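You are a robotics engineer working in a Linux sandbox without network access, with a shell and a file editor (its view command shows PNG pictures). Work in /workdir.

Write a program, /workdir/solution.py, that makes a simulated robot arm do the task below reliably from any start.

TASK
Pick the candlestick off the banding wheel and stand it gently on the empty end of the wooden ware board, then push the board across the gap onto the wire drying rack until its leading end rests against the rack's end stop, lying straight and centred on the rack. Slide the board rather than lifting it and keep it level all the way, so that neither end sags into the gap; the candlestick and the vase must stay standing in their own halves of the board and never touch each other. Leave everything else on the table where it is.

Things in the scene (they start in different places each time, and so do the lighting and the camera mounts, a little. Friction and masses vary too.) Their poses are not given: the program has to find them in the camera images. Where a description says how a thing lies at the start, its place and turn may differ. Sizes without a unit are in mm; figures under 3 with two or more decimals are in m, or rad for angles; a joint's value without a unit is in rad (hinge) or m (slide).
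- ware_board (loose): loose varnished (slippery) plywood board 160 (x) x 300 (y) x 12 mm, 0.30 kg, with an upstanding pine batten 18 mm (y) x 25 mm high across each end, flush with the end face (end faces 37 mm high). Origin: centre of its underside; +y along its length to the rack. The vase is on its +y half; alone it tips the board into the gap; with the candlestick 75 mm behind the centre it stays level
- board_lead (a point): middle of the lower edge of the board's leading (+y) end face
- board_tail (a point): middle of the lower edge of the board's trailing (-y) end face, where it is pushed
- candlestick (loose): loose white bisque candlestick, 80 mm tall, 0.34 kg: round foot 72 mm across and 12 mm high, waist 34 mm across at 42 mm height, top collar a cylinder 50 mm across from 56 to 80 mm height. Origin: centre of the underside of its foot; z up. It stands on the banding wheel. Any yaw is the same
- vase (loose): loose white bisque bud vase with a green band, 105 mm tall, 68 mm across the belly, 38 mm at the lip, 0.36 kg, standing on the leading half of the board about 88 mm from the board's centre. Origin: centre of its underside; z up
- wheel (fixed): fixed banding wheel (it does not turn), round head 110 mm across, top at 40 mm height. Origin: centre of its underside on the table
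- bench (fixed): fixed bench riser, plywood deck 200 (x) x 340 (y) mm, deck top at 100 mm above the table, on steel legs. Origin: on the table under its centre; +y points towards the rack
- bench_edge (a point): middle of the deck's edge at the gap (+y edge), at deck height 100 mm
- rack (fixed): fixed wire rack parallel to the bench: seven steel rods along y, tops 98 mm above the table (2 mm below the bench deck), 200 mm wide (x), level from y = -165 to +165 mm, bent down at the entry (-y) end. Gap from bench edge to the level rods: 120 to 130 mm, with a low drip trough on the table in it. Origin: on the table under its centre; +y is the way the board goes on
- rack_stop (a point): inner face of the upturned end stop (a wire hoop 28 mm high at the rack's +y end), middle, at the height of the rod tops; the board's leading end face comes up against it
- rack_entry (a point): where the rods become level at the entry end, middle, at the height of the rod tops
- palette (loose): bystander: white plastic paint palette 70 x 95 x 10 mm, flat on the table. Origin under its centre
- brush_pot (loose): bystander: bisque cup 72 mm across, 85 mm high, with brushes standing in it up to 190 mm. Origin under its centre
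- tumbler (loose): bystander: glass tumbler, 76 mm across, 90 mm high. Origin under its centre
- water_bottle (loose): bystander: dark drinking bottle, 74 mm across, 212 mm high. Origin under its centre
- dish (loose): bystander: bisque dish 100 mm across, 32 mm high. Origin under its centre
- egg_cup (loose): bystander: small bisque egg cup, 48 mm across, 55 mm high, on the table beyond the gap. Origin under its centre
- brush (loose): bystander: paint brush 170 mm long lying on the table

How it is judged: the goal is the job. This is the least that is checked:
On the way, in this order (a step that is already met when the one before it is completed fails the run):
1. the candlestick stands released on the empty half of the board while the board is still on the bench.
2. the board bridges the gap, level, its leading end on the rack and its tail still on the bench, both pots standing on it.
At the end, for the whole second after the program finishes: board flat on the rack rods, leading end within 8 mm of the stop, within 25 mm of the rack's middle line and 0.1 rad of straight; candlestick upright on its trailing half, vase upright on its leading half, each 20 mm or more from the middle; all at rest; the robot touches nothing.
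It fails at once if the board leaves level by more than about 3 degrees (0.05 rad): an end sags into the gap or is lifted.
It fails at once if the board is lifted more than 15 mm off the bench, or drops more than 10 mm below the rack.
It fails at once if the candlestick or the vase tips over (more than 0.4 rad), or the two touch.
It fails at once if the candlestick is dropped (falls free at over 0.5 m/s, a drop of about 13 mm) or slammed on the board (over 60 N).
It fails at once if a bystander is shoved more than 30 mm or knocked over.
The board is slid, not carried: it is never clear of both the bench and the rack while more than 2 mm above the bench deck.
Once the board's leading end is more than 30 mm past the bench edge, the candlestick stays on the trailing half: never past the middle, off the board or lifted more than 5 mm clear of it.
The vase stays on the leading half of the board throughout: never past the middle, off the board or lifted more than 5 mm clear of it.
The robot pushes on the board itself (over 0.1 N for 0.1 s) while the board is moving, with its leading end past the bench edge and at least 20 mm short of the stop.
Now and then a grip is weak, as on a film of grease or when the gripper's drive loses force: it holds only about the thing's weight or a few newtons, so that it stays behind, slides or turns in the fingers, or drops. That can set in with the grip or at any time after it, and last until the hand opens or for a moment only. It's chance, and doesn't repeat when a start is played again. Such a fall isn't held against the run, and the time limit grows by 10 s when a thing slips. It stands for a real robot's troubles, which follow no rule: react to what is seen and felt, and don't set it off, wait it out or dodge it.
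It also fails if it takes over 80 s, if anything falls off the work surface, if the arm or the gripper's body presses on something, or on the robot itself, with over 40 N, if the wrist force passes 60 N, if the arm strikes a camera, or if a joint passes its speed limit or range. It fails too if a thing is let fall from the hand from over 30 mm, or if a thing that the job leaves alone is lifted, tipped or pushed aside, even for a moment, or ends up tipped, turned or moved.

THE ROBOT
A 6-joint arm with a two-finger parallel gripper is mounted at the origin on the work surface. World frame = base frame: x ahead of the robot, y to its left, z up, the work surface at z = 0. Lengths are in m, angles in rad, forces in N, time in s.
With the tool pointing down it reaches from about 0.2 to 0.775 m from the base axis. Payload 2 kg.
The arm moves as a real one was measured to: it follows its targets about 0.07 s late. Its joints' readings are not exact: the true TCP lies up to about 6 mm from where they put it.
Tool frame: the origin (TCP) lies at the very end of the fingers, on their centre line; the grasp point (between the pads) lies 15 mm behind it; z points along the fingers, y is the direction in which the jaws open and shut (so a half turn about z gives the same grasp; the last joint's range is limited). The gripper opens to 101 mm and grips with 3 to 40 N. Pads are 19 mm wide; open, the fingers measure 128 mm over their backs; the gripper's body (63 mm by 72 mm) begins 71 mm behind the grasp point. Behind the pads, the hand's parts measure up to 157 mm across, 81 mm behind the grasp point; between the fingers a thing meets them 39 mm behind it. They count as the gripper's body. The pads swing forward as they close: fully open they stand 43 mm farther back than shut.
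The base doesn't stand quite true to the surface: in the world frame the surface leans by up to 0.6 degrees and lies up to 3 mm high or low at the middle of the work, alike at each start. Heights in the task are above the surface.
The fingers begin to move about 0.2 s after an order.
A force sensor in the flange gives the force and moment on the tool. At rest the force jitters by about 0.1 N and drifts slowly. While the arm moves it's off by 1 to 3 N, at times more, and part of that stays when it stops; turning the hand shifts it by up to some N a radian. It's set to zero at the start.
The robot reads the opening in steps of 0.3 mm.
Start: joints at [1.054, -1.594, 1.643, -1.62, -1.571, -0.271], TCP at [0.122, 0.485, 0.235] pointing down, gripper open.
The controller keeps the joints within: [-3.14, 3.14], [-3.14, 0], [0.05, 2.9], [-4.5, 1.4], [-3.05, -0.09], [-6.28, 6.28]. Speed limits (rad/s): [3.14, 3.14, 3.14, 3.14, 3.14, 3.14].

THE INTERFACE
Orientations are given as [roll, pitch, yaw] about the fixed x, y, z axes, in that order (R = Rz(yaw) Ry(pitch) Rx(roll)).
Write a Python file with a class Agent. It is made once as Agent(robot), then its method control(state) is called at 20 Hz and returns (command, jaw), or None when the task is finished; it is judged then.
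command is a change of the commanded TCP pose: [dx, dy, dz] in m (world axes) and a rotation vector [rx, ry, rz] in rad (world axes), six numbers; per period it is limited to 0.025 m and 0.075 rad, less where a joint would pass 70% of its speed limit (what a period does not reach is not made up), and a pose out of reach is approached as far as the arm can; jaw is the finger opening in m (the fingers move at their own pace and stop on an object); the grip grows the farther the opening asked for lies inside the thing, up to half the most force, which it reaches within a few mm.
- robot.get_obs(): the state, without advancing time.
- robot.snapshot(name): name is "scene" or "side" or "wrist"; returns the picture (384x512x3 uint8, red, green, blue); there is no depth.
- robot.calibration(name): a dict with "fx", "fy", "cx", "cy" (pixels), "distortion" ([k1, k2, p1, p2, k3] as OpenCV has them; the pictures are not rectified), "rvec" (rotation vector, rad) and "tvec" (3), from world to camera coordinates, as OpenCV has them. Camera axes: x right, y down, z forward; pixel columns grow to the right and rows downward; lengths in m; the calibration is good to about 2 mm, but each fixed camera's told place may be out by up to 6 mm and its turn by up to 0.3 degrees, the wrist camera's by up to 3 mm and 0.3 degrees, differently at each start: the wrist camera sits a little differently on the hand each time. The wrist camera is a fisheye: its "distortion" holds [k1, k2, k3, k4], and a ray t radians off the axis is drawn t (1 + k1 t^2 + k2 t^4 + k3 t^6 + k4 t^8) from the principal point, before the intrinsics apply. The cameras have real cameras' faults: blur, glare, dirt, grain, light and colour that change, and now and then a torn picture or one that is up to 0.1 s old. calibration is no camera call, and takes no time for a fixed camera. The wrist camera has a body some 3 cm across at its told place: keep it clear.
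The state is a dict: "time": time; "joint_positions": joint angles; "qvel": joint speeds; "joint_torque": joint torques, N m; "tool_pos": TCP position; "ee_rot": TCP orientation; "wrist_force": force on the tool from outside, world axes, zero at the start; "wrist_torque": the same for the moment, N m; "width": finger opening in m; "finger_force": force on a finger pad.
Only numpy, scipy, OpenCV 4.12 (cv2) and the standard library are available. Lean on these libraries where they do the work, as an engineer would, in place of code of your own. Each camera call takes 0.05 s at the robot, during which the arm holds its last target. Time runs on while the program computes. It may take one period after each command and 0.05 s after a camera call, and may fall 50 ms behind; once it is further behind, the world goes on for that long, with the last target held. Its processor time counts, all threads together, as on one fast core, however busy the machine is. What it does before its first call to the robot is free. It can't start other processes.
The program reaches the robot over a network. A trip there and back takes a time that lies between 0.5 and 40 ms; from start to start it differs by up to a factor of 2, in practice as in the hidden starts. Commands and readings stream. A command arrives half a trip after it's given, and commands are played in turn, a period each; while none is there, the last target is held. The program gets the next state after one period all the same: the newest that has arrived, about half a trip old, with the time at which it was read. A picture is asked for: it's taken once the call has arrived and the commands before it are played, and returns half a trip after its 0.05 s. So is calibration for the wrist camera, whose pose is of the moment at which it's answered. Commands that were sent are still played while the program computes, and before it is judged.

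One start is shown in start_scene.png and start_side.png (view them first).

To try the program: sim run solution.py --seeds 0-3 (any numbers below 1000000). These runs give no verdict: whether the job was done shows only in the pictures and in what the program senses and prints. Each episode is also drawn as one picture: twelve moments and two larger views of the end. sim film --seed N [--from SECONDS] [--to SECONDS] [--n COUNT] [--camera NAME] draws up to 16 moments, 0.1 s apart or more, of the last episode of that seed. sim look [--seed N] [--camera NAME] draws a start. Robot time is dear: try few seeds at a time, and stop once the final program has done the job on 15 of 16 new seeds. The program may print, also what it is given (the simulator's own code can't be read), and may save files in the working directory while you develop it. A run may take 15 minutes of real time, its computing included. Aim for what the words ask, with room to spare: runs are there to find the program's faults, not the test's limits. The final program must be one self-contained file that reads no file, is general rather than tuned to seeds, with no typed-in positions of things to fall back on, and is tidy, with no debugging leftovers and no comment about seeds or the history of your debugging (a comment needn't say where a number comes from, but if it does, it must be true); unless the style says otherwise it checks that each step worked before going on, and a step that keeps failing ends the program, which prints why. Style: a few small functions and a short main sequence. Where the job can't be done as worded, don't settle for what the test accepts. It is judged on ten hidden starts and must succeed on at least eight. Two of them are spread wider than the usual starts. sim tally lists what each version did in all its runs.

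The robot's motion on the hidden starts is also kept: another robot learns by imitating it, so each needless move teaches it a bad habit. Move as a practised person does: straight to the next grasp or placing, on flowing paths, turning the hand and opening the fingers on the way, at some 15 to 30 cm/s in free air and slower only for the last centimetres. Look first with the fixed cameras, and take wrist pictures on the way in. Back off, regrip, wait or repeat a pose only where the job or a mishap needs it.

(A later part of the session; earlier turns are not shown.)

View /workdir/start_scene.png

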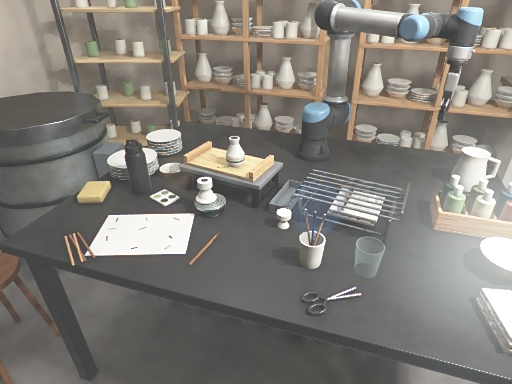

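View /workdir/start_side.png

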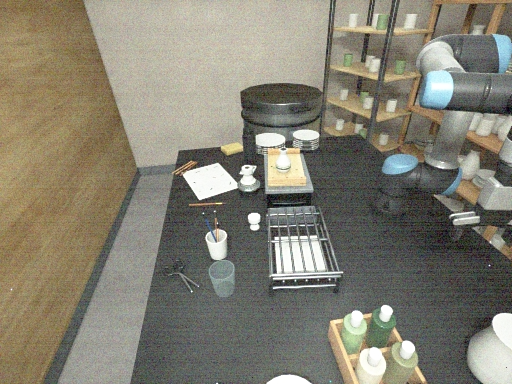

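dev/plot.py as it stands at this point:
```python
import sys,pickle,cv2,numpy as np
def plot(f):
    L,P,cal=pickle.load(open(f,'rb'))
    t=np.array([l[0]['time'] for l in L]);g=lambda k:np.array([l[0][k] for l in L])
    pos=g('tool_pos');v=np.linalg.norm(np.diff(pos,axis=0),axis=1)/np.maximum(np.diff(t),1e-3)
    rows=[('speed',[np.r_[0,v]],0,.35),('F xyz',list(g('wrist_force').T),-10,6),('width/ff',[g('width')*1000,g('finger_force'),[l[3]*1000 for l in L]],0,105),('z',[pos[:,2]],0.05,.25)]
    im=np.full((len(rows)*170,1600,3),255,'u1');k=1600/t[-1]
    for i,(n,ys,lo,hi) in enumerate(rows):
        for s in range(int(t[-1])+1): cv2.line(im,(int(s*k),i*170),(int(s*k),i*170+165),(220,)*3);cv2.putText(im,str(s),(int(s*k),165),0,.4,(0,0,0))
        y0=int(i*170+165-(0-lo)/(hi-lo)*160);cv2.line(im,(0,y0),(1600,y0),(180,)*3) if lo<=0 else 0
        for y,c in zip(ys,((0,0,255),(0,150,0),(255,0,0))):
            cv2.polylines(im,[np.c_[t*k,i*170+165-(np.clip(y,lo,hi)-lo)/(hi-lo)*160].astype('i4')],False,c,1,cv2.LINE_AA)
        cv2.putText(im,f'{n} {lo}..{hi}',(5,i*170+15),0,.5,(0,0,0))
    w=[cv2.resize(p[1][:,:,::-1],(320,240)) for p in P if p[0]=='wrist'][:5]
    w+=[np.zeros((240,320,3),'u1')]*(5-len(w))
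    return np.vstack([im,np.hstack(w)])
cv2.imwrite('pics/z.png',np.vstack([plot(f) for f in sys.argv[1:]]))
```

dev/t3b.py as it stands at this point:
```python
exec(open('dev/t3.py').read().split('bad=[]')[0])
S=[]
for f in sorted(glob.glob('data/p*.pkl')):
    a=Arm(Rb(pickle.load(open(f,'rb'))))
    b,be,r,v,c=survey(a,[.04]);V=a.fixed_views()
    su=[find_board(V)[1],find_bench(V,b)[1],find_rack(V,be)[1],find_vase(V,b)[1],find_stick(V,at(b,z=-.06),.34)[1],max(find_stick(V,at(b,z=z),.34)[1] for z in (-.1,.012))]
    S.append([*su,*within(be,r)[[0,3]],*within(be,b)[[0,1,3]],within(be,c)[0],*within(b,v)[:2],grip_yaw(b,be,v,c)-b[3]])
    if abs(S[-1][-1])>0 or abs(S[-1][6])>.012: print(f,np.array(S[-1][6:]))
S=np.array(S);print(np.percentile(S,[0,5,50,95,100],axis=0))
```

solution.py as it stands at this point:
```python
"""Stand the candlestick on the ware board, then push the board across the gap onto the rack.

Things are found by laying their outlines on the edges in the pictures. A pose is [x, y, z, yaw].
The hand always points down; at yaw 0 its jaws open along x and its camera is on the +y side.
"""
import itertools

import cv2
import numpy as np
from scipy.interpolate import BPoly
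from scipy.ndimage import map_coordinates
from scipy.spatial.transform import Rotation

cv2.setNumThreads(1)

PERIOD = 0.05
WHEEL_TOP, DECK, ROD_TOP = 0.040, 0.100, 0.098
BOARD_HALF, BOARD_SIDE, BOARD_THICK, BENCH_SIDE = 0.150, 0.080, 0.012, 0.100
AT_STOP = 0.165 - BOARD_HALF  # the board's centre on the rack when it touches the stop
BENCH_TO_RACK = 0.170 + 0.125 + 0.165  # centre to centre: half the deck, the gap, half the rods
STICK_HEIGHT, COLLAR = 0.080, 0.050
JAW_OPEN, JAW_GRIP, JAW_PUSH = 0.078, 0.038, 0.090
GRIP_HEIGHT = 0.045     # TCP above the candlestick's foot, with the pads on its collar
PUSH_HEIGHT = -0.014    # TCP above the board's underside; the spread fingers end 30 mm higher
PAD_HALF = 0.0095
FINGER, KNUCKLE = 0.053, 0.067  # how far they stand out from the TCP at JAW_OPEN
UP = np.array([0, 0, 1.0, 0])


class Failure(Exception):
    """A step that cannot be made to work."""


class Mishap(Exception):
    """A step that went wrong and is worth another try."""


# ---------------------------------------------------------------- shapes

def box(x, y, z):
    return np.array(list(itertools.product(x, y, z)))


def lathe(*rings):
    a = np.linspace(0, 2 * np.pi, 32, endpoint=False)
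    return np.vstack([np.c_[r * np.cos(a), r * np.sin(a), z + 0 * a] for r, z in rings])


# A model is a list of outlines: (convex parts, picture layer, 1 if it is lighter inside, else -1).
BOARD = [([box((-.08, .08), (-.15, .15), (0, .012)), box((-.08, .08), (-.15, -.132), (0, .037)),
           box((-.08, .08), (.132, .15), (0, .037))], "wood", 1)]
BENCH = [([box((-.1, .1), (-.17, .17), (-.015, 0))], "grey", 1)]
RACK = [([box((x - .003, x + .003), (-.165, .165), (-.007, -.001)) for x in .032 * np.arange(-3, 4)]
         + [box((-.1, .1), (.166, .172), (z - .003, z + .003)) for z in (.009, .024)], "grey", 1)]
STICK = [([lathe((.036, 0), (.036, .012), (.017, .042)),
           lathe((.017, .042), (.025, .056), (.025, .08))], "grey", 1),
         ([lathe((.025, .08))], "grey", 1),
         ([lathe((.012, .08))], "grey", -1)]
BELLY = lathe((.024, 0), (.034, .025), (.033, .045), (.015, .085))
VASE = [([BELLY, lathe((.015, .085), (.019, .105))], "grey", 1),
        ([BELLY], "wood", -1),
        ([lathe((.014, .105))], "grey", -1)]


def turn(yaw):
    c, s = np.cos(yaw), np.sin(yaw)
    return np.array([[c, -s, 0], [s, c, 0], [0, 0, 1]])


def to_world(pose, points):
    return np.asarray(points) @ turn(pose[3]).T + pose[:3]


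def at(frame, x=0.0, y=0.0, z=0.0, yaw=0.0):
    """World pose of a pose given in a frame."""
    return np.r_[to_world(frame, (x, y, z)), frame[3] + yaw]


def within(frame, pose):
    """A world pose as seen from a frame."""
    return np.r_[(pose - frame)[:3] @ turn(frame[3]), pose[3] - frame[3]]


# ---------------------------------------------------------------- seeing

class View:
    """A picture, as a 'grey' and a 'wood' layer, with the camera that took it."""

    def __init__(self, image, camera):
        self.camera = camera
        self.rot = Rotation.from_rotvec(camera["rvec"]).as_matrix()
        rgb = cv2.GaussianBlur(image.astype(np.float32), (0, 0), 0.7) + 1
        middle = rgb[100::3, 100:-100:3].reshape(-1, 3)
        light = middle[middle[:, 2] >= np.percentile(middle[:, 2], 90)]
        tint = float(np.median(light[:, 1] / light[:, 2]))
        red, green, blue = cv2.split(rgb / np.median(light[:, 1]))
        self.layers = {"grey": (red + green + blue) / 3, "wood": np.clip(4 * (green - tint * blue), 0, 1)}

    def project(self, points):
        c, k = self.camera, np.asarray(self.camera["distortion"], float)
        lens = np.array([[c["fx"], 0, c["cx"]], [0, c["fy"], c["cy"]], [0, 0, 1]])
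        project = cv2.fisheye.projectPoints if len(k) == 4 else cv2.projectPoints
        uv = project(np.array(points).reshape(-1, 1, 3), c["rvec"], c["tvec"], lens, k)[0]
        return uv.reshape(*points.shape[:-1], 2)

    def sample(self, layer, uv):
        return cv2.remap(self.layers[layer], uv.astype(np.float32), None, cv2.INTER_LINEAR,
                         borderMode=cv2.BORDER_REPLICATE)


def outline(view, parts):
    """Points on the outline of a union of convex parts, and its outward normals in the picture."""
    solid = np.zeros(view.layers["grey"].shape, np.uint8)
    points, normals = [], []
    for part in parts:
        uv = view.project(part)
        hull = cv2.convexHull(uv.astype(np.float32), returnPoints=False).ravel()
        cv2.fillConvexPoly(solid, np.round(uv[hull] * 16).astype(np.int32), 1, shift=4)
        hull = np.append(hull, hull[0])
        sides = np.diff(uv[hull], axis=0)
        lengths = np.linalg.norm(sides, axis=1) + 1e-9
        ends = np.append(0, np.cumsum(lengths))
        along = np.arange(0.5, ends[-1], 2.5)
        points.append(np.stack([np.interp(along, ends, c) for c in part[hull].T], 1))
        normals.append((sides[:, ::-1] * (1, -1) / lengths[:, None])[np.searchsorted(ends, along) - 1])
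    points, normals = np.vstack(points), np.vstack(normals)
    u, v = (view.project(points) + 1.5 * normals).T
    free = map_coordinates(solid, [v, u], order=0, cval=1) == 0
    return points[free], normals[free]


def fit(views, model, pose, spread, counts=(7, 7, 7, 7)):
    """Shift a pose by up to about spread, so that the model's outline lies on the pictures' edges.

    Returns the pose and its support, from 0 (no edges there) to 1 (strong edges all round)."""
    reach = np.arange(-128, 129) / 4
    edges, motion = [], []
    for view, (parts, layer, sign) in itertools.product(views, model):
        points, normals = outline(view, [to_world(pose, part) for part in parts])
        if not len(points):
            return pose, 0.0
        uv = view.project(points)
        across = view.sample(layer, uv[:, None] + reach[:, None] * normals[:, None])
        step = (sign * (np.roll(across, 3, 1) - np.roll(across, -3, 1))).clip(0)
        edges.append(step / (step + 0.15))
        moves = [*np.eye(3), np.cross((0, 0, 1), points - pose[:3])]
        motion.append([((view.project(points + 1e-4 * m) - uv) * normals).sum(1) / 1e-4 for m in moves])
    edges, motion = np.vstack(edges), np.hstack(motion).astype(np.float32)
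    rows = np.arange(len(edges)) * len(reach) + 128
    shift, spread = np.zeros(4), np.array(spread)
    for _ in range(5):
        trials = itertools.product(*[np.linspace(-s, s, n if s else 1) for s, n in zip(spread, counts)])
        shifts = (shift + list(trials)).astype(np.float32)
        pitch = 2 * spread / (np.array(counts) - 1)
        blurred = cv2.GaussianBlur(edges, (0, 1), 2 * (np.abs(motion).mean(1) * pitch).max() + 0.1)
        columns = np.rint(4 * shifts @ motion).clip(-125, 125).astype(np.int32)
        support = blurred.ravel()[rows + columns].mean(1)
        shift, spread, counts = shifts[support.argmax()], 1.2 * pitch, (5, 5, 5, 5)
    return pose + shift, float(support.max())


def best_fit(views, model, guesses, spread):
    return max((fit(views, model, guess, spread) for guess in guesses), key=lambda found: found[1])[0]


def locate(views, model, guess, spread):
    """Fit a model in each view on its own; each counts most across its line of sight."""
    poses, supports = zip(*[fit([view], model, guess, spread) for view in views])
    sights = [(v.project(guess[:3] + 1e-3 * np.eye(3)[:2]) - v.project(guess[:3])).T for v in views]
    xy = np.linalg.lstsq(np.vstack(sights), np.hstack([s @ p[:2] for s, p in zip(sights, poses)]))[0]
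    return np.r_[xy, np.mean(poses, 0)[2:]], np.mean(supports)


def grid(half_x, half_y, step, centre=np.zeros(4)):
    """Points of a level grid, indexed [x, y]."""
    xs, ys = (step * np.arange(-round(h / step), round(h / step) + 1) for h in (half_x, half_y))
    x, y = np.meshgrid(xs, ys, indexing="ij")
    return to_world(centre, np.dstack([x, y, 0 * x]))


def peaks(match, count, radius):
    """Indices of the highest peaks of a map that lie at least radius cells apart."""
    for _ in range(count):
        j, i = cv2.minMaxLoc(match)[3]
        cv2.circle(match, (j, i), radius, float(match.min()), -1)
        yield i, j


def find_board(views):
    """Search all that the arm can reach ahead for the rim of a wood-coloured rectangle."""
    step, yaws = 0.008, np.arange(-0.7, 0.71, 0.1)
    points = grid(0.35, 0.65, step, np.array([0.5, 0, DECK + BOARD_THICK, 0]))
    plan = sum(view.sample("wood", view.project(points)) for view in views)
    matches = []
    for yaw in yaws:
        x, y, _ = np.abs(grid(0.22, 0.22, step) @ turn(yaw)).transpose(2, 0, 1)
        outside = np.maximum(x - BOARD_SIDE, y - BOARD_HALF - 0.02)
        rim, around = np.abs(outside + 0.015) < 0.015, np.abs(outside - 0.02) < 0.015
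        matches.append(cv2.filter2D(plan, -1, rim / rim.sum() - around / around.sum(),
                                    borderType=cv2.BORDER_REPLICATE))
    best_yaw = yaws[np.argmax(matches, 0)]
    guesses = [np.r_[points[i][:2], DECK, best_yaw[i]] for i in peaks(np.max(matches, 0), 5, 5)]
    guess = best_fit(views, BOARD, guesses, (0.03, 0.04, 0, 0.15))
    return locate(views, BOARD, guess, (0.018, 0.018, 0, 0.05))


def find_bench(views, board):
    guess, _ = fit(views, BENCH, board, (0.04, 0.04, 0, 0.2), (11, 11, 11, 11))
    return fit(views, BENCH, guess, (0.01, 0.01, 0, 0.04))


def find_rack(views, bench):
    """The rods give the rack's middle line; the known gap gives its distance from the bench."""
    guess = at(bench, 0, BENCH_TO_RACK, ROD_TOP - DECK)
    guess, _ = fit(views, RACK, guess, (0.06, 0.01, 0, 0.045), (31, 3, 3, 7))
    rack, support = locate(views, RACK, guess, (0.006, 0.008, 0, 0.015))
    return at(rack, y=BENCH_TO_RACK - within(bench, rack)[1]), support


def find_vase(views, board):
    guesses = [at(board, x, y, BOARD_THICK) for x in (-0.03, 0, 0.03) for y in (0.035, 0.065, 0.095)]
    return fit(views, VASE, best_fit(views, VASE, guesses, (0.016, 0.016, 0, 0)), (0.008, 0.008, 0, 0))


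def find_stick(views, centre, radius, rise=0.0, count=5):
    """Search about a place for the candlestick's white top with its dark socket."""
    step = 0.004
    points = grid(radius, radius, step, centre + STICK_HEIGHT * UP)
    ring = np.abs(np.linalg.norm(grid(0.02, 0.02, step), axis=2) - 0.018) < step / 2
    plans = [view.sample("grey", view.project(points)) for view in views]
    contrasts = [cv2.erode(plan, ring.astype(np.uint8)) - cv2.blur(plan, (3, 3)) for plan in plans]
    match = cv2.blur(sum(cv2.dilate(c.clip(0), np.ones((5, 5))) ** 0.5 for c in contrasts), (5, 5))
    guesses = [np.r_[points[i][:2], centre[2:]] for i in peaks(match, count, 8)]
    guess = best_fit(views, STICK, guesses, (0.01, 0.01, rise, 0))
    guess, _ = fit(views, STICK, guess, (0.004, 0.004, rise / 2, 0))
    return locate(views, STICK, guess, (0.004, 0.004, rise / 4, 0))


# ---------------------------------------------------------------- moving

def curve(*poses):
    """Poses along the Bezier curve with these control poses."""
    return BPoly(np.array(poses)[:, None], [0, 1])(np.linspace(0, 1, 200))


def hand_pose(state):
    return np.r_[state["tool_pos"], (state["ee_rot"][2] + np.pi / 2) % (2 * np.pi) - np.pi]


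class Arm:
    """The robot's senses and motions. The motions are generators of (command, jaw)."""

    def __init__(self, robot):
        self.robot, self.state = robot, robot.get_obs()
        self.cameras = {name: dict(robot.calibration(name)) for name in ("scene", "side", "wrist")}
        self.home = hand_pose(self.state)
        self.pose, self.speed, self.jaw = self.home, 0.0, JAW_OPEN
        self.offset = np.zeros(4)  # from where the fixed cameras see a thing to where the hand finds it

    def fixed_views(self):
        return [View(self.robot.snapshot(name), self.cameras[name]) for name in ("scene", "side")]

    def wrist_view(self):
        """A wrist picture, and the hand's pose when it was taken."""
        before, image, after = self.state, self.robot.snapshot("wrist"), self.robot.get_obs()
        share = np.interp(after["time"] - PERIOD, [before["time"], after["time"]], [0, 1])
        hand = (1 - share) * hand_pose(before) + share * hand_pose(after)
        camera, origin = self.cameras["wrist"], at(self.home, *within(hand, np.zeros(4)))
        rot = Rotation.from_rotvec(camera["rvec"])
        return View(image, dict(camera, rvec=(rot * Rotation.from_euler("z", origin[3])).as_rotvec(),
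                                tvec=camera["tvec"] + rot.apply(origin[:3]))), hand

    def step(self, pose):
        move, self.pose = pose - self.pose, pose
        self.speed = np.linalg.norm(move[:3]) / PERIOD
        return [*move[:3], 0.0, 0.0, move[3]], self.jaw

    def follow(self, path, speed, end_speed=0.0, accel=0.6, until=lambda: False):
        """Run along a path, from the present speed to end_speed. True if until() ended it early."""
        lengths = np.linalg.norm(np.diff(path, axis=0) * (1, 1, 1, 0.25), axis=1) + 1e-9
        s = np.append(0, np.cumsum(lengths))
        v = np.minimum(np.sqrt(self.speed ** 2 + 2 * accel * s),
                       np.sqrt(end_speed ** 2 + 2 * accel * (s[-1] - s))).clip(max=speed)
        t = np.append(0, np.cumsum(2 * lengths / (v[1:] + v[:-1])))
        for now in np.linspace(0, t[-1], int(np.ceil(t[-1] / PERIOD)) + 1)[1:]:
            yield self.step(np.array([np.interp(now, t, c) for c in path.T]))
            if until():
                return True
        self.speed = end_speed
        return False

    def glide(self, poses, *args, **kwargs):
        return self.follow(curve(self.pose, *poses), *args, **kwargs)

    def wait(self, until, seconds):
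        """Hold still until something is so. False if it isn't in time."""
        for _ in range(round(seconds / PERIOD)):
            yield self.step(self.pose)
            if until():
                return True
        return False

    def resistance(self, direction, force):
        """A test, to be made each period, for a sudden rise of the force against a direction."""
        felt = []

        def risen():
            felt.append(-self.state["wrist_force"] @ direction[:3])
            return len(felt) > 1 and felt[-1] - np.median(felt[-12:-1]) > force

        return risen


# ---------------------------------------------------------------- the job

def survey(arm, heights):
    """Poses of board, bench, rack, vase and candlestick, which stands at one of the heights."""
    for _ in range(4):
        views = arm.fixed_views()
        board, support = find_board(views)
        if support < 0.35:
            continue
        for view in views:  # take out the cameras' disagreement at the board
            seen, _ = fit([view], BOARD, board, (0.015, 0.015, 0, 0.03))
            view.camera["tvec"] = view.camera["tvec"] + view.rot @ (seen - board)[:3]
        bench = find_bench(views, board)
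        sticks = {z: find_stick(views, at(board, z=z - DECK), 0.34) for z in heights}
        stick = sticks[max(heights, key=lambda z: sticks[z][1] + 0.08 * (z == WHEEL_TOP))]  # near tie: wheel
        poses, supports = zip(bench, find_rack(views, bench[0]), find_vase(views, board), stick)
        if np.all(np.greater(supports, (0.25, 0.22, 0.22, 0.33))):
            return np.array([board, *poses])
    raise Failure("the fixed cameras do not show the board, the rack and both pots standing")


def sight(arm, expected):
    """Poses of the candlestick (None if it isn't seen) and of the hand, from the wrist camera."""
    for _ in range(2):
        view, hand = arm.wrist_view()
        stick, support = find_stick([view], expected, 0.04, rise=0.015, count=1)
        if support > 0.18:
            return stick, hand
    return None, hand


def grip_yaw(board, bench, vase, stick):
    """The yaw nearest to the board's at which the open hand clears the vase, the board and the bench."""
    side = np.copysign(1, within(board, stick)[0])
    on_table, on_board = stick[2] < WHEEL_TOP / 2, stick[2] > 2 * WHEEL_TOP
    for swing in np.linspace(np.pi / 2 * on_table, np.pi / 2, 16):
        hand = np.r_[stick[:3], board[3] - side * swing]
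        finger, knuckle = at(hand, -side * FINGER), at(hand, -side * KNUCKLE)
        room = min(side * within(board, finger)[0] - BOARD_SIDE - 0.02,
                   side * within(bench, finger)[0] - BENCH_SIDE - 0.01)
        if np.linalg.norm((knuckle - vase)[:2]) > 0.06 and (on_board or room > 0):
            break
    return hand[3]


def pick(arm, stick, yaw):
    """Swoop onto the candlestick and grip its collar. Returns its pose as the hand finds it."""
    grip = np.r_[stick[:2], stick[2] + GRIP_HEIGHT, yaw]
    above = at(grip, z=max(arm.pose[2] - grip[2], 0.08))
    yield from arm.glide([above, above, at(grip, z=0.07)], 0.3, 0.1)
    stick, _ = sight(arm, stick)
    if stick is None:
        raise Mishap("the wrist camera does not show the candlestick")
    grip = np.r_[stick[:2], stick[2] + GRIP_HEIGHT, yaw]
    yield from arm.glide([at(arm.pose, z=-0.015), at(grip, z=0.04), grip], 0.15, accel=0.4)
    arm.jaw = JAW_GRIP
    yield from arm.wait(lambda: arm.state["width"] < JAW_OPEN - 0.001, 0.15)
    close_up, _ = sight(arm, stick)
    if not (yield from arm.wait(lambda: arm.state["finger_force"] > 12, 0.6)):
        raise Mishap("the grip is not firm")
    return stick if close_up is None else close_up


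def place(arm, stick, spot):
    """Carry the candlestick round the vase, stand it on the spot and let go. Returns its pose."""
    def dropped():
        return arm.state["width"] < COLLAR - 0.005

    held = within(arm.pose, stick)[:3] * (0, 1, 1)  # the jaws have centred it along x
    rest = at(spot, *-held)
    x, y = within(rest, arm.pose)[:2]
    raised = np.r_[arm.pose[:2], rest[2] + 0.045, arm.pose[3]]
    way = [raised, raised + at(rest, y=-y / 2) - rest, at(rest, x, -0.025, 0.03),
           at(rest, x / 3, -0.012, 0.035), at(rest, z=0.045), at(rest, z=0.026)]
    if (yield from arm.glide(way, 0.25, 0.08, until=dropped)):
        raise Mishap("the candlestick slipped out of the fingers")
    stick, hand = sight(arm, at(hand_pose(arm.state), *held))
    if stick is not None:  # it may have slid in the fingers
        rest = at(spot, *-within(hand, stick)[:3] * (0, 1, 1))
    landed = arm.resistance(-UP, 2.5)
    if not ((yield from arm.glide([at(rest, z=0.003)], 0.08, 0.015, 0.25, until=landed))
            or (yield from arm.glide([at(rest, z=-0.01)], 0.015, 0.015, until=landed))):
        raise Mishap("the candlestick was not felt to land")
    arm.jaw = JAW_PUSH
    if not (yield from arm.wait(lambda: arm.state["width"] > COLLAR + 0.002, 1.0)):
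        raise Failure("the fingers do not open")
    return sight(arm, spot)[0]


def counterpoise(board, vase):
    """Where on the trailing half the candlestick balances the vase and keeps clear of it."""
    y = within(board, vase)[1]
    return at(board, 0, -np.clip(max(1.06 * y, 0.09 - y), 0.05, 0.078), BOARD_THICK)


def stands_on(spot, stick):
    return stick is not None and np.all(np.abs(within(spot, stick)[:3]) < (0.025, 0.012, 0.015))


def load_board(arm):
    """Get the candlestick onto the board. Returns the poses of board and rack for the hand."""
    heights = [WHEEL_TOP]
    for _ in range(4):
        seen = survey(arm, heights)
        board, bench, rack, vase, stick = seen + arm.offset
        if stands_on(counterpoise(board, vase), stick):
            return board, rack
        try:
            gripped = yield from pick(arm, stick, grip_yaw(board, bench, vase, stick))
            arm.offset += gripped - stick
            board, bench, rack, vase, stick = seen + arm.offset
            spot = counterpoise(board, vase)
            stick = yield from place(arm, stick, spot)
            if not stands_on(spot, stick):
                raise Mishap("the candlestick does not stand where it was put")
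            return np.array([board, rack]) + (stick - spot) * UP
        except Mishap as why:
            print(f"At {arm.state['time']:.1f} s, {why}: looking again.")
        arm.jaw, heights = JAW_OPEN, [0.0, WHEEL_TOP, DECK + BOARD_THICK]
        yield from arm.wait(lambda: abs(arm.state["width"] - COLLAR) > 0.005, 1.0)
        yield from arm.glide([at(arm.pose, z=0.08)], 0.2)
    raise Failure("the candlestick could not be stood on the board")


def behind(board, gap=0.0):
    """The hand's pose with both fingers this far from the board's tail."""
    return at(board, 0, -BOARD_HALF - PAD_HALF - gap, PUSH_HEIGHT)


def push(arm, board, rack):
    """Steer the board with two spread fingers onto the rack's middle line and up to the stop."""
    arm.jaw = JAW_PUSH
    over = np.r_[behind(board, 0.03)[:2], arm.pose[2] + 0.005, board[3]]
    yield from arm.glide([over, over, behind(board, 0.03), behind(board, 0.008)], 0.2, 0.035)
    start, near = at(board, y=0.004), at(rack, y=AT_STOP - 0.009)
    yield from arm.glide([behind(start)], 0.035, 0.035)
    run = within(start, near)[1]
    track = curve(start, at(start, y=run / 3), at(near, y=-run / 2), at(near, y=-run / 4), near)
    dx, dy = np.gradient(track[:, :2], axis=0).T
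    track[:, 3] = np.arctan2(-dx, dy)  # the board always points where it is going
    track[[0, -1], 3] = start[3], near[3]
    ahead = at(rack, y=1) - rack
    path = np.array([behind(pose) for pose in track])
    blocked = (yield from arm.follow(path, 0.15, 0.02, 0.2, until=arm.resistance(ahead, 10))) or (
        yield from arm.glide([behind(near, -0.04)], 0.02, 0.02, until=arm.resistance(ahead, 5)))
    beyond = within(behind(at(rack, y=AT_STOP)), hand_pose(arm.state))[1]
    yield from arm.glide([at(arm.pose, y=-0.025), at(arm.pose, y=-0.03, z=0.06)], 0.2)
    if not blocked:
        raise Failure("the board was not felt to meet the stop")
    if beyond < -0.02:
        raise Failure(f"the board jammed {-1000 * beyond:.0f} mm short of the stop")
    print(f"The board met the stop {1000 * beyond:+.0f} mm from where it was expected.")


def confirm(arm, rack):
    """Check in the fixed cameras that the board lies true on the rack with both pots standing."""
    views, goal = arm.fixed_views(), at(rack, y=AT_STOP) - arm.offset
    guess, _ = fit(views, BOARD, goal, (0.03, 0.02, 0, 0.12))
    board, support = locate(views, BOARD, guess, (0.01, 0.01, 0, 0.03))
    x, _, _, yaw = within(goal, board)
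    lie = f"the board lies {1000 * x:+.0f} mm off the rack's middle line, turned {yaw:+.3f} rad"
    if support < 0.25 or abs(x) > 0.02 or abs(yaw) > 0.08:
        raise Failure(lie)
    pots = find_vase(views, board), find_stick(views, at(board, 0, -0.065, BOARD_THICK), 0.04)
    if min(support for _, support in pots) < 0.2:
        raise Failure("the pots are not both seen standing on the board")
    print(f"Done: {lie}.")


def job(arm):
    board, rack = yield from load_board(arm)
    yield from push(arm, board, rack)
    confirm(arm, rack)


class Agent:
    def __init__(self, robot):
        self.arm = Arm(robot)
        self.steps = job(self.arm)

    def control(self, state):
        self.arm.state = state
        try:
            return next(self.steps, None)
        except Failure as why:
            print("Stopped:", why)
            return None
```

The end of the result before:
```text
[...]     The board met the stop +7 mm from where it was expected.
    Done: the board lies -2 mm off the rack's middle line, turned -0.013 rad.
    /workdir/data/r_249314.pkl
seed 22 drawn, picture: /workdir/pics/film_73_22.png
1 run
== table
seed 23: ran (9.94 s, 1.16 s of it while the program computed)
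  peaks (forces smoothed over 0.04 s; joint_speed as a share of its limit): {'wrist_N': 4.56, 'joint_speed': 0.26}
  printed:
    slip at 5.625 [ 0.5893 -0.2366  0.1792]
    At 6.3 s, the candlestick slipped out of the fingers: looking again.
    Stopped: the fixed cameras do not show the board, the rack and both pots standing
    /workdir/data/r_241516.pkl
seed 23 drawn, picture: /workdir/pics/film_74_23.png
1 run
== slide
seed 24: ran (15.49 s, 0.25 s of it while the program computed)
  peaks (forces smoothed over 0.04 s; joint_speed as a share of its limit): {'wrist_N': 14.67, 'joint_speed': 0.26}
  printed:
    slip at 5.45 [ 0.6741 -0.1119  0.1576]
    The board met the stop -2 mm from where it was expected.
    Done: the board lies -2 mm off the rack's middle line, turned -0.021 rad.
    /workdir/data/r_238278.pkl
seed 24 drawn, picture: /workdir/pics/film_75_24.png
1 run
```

```bash
cd /workdir; python dev/plot.py data/r_201285.pkl data/r_249314.pkl; sim film --seed 23 --from 5.5 --to 7 --n 12; sim tally | tail -5
```

View /workdir/pics/z.png

View /workdir/pics/film_74_23.png

```text
picture: /workdir/pics/part_0_23.png
version 8, dev/slip_stay.py: 1 runs, on seeds 21; peak wrist force 15 N, highest fall 3 mm, largest shift of a thing to be left alone 0 mm
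version 9, dev/slip_board.py: 1 runs, on seeds 22; peak wrist force 13 N, highest fall 5 mm, largest shift of a thing to be left alone 0 mm
version 10, dev/slip_table.py: 1 runs, on seeds 23; peak wrist force 5 N, highest fall 34 mm, largest shift of a thing to be left alone 0 mm
version 11, dev/slip_slide.py: 1 runs, on seeds 24; peak wrist force 15 N, highest fall 0 mm, largest shift of a thing to be left alone 0 mm
The program as it stands hasn't run.
```

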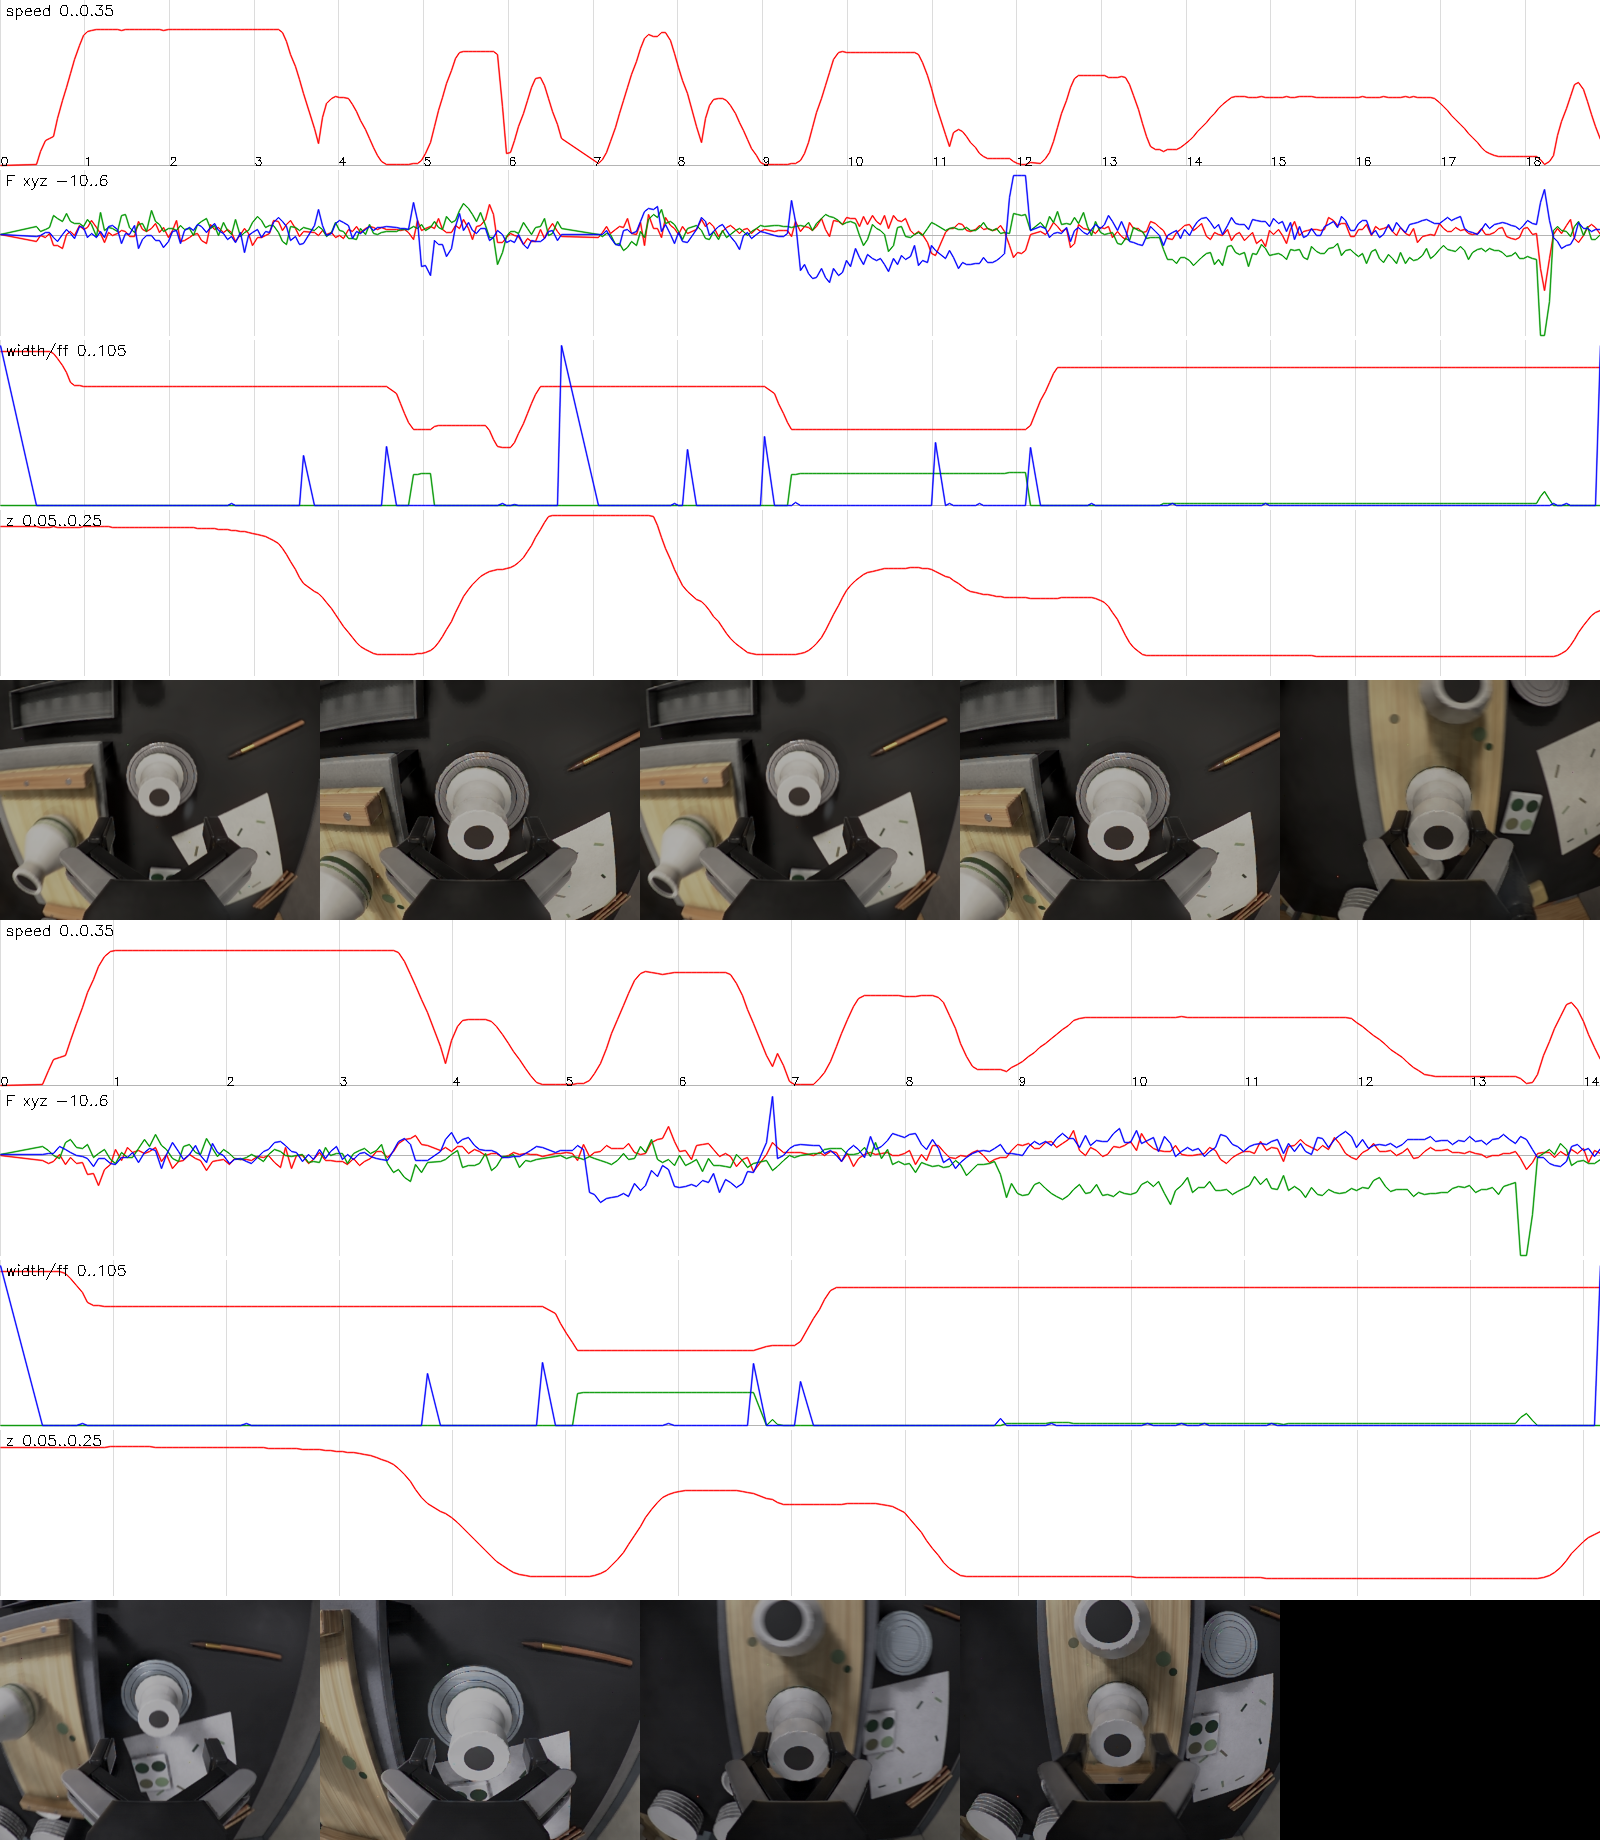

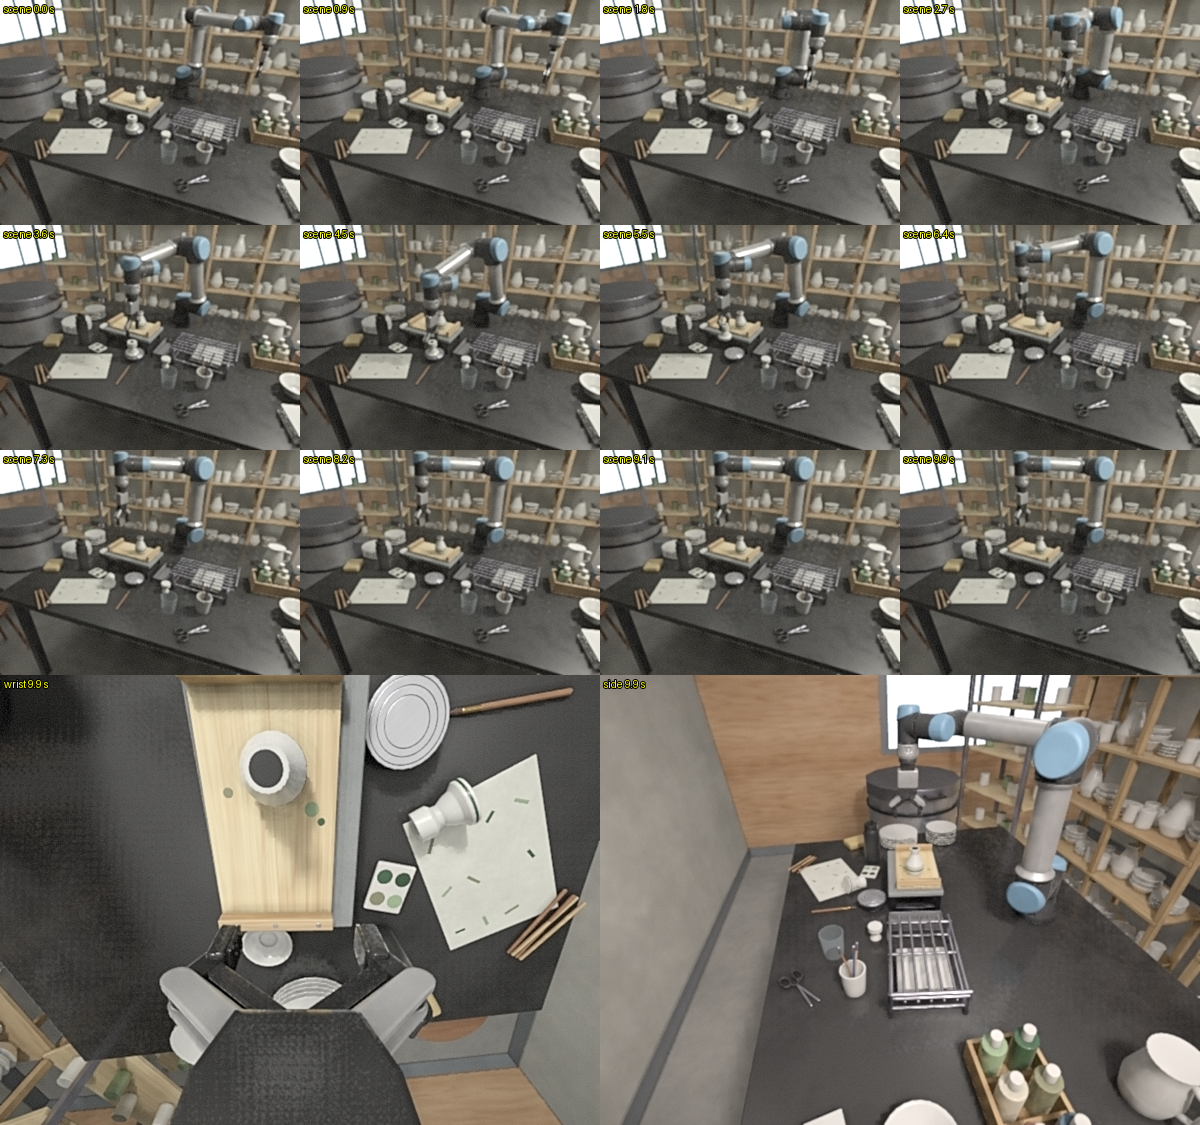

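```bash
cd /workdir; sed -i 's/np.linspace(0, 1, 200)/np.linspace(0, 1, 500)/' solution.py; python dev/t3b.py | tail -5; wc -l solution.py; awk 'length>108' solution.py; sed -n '1,36p;235,500p' solution.py
```

```text
[[ 0.470  0.333  0.305  0.310  0.402  0.322 -0.019 -0.023 -0.015 -0.015 -0.061  0.148 -0.030  0.015 -0.942]
 [ 0.538  0.397  0.325  0.325  0.435  0.329 -0.013 -0.008 -0.014 -0.011 -0.049  0.161 -0.023  0.024 -0.314]
 [ 0.596  0.458  0.380  0.374  0.535  0.360  0.000 -0.001 -0.003 -0.001  0.000  0.179  0.003  0.063  0.000]
 [ 0.626  0.520  0.458  0.422  0.588  0.406  0.006  0.035  0.011  0.013  0.054  0.192  0.028  0.086  0.000]
 [ 0.644  0.557  0.541  0.450  0.614  0.472  0.027  0.043  0.013  0.029  0.065  0.198  0.034  0.089  0.000]]
500 solution.py
        stick = sticks[max(heights, key=lambda z: sticks[z][1] + 0.08 * (z == WHEEL_TOP))]  # near tie: wheel
"""Stand the candlestick on the ware board, then push the board across the gap onto the rack.

Things are found by laying their outlines on the edges in the pictures. A pose is [x, y, z, yaw].
The hand always points down; at yaw 0 its jaws open along x and its camera is on the +y side.
"""
import itertools

import cv2
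import numpy as np
from scipy.interpolate import BPoly
from scipy.ndimage import map_coordinates
from scipy.spatial.transform import Rotation

cv2.setNumThreads(1)

PERIOD = 0.05
WHEEL_TOP, DECK, ROD_TOP = 0.040, 0.100, 0.098
BOARD_HALF, BOARD_SIDE, BOARD_THICK, BENCH_SIDE = 0.150, 0.080, 0.012, 0.100
AT_STOP = 0.165 - BOARD_HALF  # the board's centre on the rack when it touches the stop
BENCH_TO_RACK = 0.170 + 0.125 + 0.165  # centre to centre: half the deck, the gap, half the rods
STICK_HEIGHT, COLLAR = 0.080, 0.050
JAW_OPEN, JAW_GRIP, JAW_PUSH = 0.078, 0.038, 0.090
GRIP_HEIGHT = 0.045     # TCP above the candlestick's foot, with the pads on its collar
PUSH_HEIGHT = -0.014    # TCP above the board's underside; the spread fingers end 30 mm higher
PAD_HALF = 0.0095
FINGER, KNUCKLE = 0.053, 0.067  # how far they stand out from the TCP at JAW_OPEN
UP = np.array([0, 0, 1.0, 0])


class Failure(Exception):
    """A step that cannot be made to work."""


class Mishap(Exception):
    """A step that went wrong and is worth another try."""

    guess, _ = fit(views, STICK, guess, (0.004, 0.004, rise / 2, 0))
    return locate(views, STICK, guess, (0.004, 0.004, rise / 4, 0))


# ---------------------------------------------------------------- moving

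def curve(*poses):
    """Poses along the Bezier curve with these control poses."""
    return BPoly(np.array(poses)[:, None], [0, 1])(np.linspace(0, 1, 500))


def hand_pose(state):
    return np.r_[state["tool_pos"], (state["ee_rot"][2] + np.pi / 2) % (2 * np.pi) - np.pi]


class Arm:
    """The robot's senses and motions. The motions are generators of (command, jaw)."""

    def __init__(self, robot):
        self.robot, self.state = robot, robot.get_obs()
        self.cameras = {name: dict(robot.calibration(name)) for name in ("scene", "side", "wrist")}
        self.home = hand_pose(self.state)
        self.pose, self.speed, self.jaw = self.home, 0.0, JAW_OPEN
        self.offset = np.zeros(4)  # from where the fixed cameras see a thing to where the hand finds it

    def fixed_views(self):
        return [View(self.robot.snapshot(name), self.cameras[name]) for name in ("scene", "side")]

    def wrist_view(self):
        """A wrist picture, and the hand's pose when it was taken."""
        before, image, after = self.state, self.robot.snapshot("wrist"), self.robot.get_obs()
        share = np.interp(after["time"] - PERIOD, [before["time"], after["time"]], [0, 1])
        hand = (1 - share) * hand_pose(before) + share * hand_pose(after)
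        camera, origin = self.cameras["wrist"], at(self.home, *within(hand, np.zeros(4)))
        rot = Rotation.from_rotvec(camera["rvec"])
        return View(image, dict(camera, rvec=(rot * Rotation.from_euler("z", origin[3])).as_rotvec(),
                                tvec=camera["tvec"] + rot.apply(origin[:3]))), hand

    def step(self, pose):
        move, self.pose = pose - self.pose, pose
        self.speed = np.linalg.norm(move[:3]) / PERIOD
        return [*move[:3], 0.0, 0.0, move[3]], self.jaw

    def follow(self, path, speed, end_speed=0.0, accel=0.6, until=lambda: False):
        """Run along a path, from the present speed to end_speed. True if until() ended it early."""
        lengths = np.linalg.norm(np.diff(path, axis=0) * (1, 1, 1, 0.25), axis=1) + 1e-9
        s = np.append(0, np.cumsum(lengths))
        v = np.minimum(np.sqrt(self.speed ** 2 + 2 * accel * s),
                       np.sqrt(end_speed ** 2 + 2 * accel * (s[-1] - s))).clip(max=speed)
        t = np.append(0, np.cumsum(2 * lengths / (v[1:] + v[:-1])))
        for now in np.linspace(0, t[-1], int(np.ceil(t[-1] / PERIOD)) + 1)[1:]:
            yield self.step(np.array([np.interp(now, t, c) for c in path.T]))
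            if until():
                return True
        self.speed = end_speed
        return False

    def glide(self, poses, *args, **kwargs):
        return self.follow(curve(self.pose, *poses), *args, **kwargs)

    def wait(self, until, seconds):
        """Hold still until something is so. False if it isn't in time."""
        for _ in range(round(seconds / PERIOD)):
            yield self.step(self.pose)
            if until():
                return True
        return False

    def resistance(self, direction, force):
        """A test, to be made each period, for a sudden rise of the force against a direction."""
        felt = []

        def risen():
            felt.append(-self.state["wrist_force"] @ direction[:3])
            return len(felt) > 1 and felt[-1] - np.median(felt[-12:-1]) > force

        return risen


# ---------------------------------------------------------------- the job

def survey(arm, heights):
    """Poses of board, bench, rack, vase and candlestick, which stands at one of the heights."""
    for _ in range(4):
        views = arm.fixed_views()
        board, support = find_board(views)
        if support < 0.35:
            continue
        for view in views:  # take out the cameras' disagreement at the board
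            seen, _ = fit([view], BOARD, board, (0.015, 0.015, 0, 0.03))
            view.camera["tvec"] = view.camera["tvec"] + view.rot @ (seen - board)[:3]
        bench = find_bench(views, board)
        sticks = {z: find_stick(views, at(board, z=z - DECK), 0.34) for z in heights}
        stick = sticks[max(heights, key=lambda z: sticks[z][1] + 0.08 * (z == WHEEL_TOP))]  # near tie: wheel
        poses, supports = zip(bench, find_rack(views, bench[0]), find_vase(views, board), stick)
        if np.all(np.greater(supports, (0.25, 0.22, 0.22, 0.33))):
            return np.array([board, *poses])
    raise Failure("the fixed cameras do not show the board, the rack and both pots standing")


def sight(arm, expected):
    """Poses of the candlestick (None if it isn't seen) and of the hand, from the wrist camera."""
    for _ in range(2):
        view, hand = arm.wrist_view()
        stick, support = find_stick([view], expected, 0.04, rise=0.015, count=1)
        if support > 0.18:
            return stick, hand
    return None, hand


def grip_yaw(board, bench, vase, stick):
    """The yaw nearest to the board's at which the open hand clears the vase, the board and the bench."""
    side = np.copysign(1, within(board, stick)[0])
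    on_table, on_board = stick[2] < WHEEL_TOP / 2, stick[2] > 2 * WHEEL_TOP
    for swing in np.linspace(np.pi / 2 * on_table, np.pi / 2, 16):
        hand = np.r_[stick[:3], board[3] - side * swing]
        finger, knuckle = at(hand, -side * FINGER), at(hand, -side * KNUCKLE)
        room = min(side * within(board, finger)[0] - BOARD_SIDE - 0.02,
                   side * within(bench, finger)[0] - BENCH_SIDE - 0.01)
        if np.linalg.norm((knuckle - vase)[:2]) > 0.06 and (on_board or room > 0):
            break
    return hand[3]


def pick(arm, stick, yaw):
    """Swoop onto the candlestick and grip its collar. Returns its pose as the hand finds it."""
    grip = np.r_[stick[:2], stick[2] + GRIP_HEIGHT, yaw]
    above = at(grip, z=max(arm.pose[2] - grip[2], 0.08))
    yield from arm.glide([above, above, at(grip, z=0.07)], 0.3, 0.1)
    stick, _ = sight(arm, stick)
    if stick is None:
        raise Mishap("the wrist camera does not show the candlestick")
    grip = np.r_[stick[:2], stick[2] + GRIP_HEIGHT, yaw]
    yield from arm.glide([at(arm.pose, z=-0.015), at(grip, z=0.04), grip], 0.15, accel=0.4)
    arm.jaw = JAW_GRIP
    yield from arm.wait(lambda: arm.state["width"] < JAW_OPEN - 0.001, 0.15)
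    close_up, _ = sight(arm, stick)
    if not (yield from arm.wait(lambda: arm.state["finger_force"] > 12, 0.6)):
        raise Mishap("the grip is not firm")
    return stick if close_up is None else close_up


def place(arm, stick, spot):
    """Carry the candlestick round the vase, stand it on the spot and let go. Returns its pose."""
    def dropped():
        return arm.state["width"] < COLLAR - 0.005

    held = within(arm.pose, stick)[:3] * (0, 1, 1)  # the jaws have centred it along x
    rest = at(spot, *-held)
    x, y = within(rest, arm.pose)[:2]
    raised = np.r_[arm.pose[:2], rest[2] + 0.045, arm.pose[3]]
    way = [raised, raised + at(rest, y=-y / 2) - rest, at(rest, x, -0.025, 0.03),
           at(rest, x / 3, -0.012, 0.035), at(rest, z=0.045), at(rest, z=0.026)]
    if (yield from arm.glide(way, 0.25, 0.08, until=dropped)):
        raise Mishap("the candlestick slipped out of the fingers")
    stick, hand = sight(arm, at(hand_pose(arm.state), *held))
    if stick is not None:  # it may have slid in the fingers
        rest = at(spot, *-within(hand, stick)[:3] * (0, 1, 1))
    landed = arm.resistance(-UP, 2.5)
    if not ((yield from arm.glide([at(rest, z=0.003)], 0.08, 0.015, 0.25, until=landed))
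            or (yield from arm.glide([at(rest, z=-0.01)], 0.015, 0.015, until=landed))):
        raise Mishap("the candlestick was not felt to land")
    arm.jaw = JAW_PUSH
    if not (yield from arm.wait(lambda: arm.state["width"] > COLLAR + 0.002, 1.0)):
        raise Failure("the fingers do not open")
    return sight(arm, spot)[0]


def counterpoise(board, vase):
    """Where on the trailing half the candlestick balances the vase and keeps clear of it."""
    y = within(board, vase)[1]
    return at(board, 0, -np.clip(max(1.06 * y, 0.09 - y), 0.05, 0.078), BOARD_THICK)


def stands_on(spot, stick):
    return stick is not None and np.all(np.abs(within(spot, stick)[:3]) < (0.025, 0.012, 0.015))


def load_board(arm):
    """Get the candlestick onto the board. Returns the poses of board and rack for the hand."""
    heights = [WHEEL_TOP]
    for _ in range(4):
        seen = survey(arm, heights)
        board, bench, rack, vase, stick = seen + arm.offset
        if stands_on(counterpoise(board, vase), stick):
            return board, rack
        try:
            gripped = yield from pick(arm, stick, grip_yaw(board, bench, vase, stick))
            arm.offset += gripped - stick
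            board, bench, rack, vase, stick = seen + arm.offset
            spot = counterpoise(board, vase)
            stick = yield from place(arm, stick, spot)
            if not stands_on(spot, stick):
                raise Mishap("the candlestick does not stand where it was put")
            return np.array([board, rack]) + (stick - spot) * UP
        except Mishap as why:
            print(f"At {arm.state['time']:.1f} s, {why}: looking again.")
        arm.jaw, heights = JAW_OPEN, [0.0, WHEEL_TOP, DECK + BOARD_THICK]
        yield from arm.wait(lambda: abs(arm.state["width"] - COLLAR) > 0.005, 1.0)
        yield from arm.glide([at(arm.pose, z=0.08)], 0.2)
    raise Failure("the candlestick could not be stood on the board")


def behind(board, gap=0.0):
    """The hand's pose with both fingers this far from the board's tail."""
    return at(board, 0, -BOARD_HALF - PAD_HALF - gap, PUSH_HEIGHT)


def push(arm, board, rack):
    """Steer the board with two spread fingers onto the rack's middle line and up to the stop."""
    arm.jaw = JAW_PUSH
    over = np.r_[behind(board, 0.03)[:2], arm.pose[2] + 0.005, board[3]]
    yield from arm.glide([over, over, behind(board, 0.03), behind(board, 0.008)], 0.2, 0.035)
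    start, near = at(board, y=0.004), at(rack, y=AT_STOP - 0.009)
    yield from arm.glide([behind(start)], 0.035, 0.035)
    run = within(start, near)[1]
    track = curve(start, at(start, y=run / 3), at(near, y=-run / 2), at(near, y=-run / 4), near)
    dx, dy = np.gradient(track[:, :2], axis=0).T
    track[:, 3] = np.arctan2(-dx, dy)  # the board always points where it is going
    track[[0, -1], 3] = start[3], near[3]
    ahead = at(rack, y=1) - rack
    path = np.array([behind(pose) for pose in track])
    blocked = (yield from arm.follow(path, 0.15, 0.02, 0.2, until=arm.resistance(ahead, 10))) or (
        yield from arm.glide([behind(near, -0.04)], 0.02, 0.02, until=arm.resistance(ahead, 5)))
    beyond = within(behind(at(rack, y=AT_STOP)), hand_pose(arm.state))[1]
    yield from arm.glide([at(arm.pose, y=-0.025), at(arm.pose, y=-0.03, z=0.06)], 0.2)
    if not blocked:
        raise Failure("the board was not felt to meet the stop")
    if beyond < -0.02:
        raise Failure(f"the board jammed {-1000 * beyond:.0f} mm short of the stop")
    print(f"The board met the stop {1000 * beyond:+.0f} mm from where it was expected.")


def confirm(arm, rack):
    """Check in the fixed cameras that the board lies true on the rack with both pots standing."""
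    views, goal = arm.fixed_views(), at(rack, y=AT_STOP) - arm.offset
    guess, _ = fit(views, BOARD, goal, (0.03, 0.02, 0, 0.12))
    board, support = locate(views, BOARD, guess, (0.01, 0.01, 0, 0.03))
    x, _, _, yaw = within(goal, board)
    lie = f"the board lies {1000 * x:+.0f} mm off the rack's middle line, turned {yaw:+.3f} rad"
    if support < 0.25 or abs(x) > 0.02 or abs(yaw) > 0.08:
        raise Failure(lie)
    pots = find_vase(views, board), find_stick(views, at(board, 0, -0.065, BOARD_THICK), 0.04)
    if min(support for _, support in pots) < 0.2:
        raise Failure("the pots are not both seen standing on the board")
    print(f"Done: {lie}.")


def job(arm):
    board, rack = yield from load_board(arm)
    yield from push(arm, board, rack)
    confirm(arm, rack)


class Agent:
    def __init__(self, robot):
        self.arm = Arm(robot)
        self.steps = job(self.arm)

    def control(self, state):
        self.arm.state = state
        try:
            return next(self.steps, None)
        except Failure as why:
            print("Stopped:", why)
            return None
```

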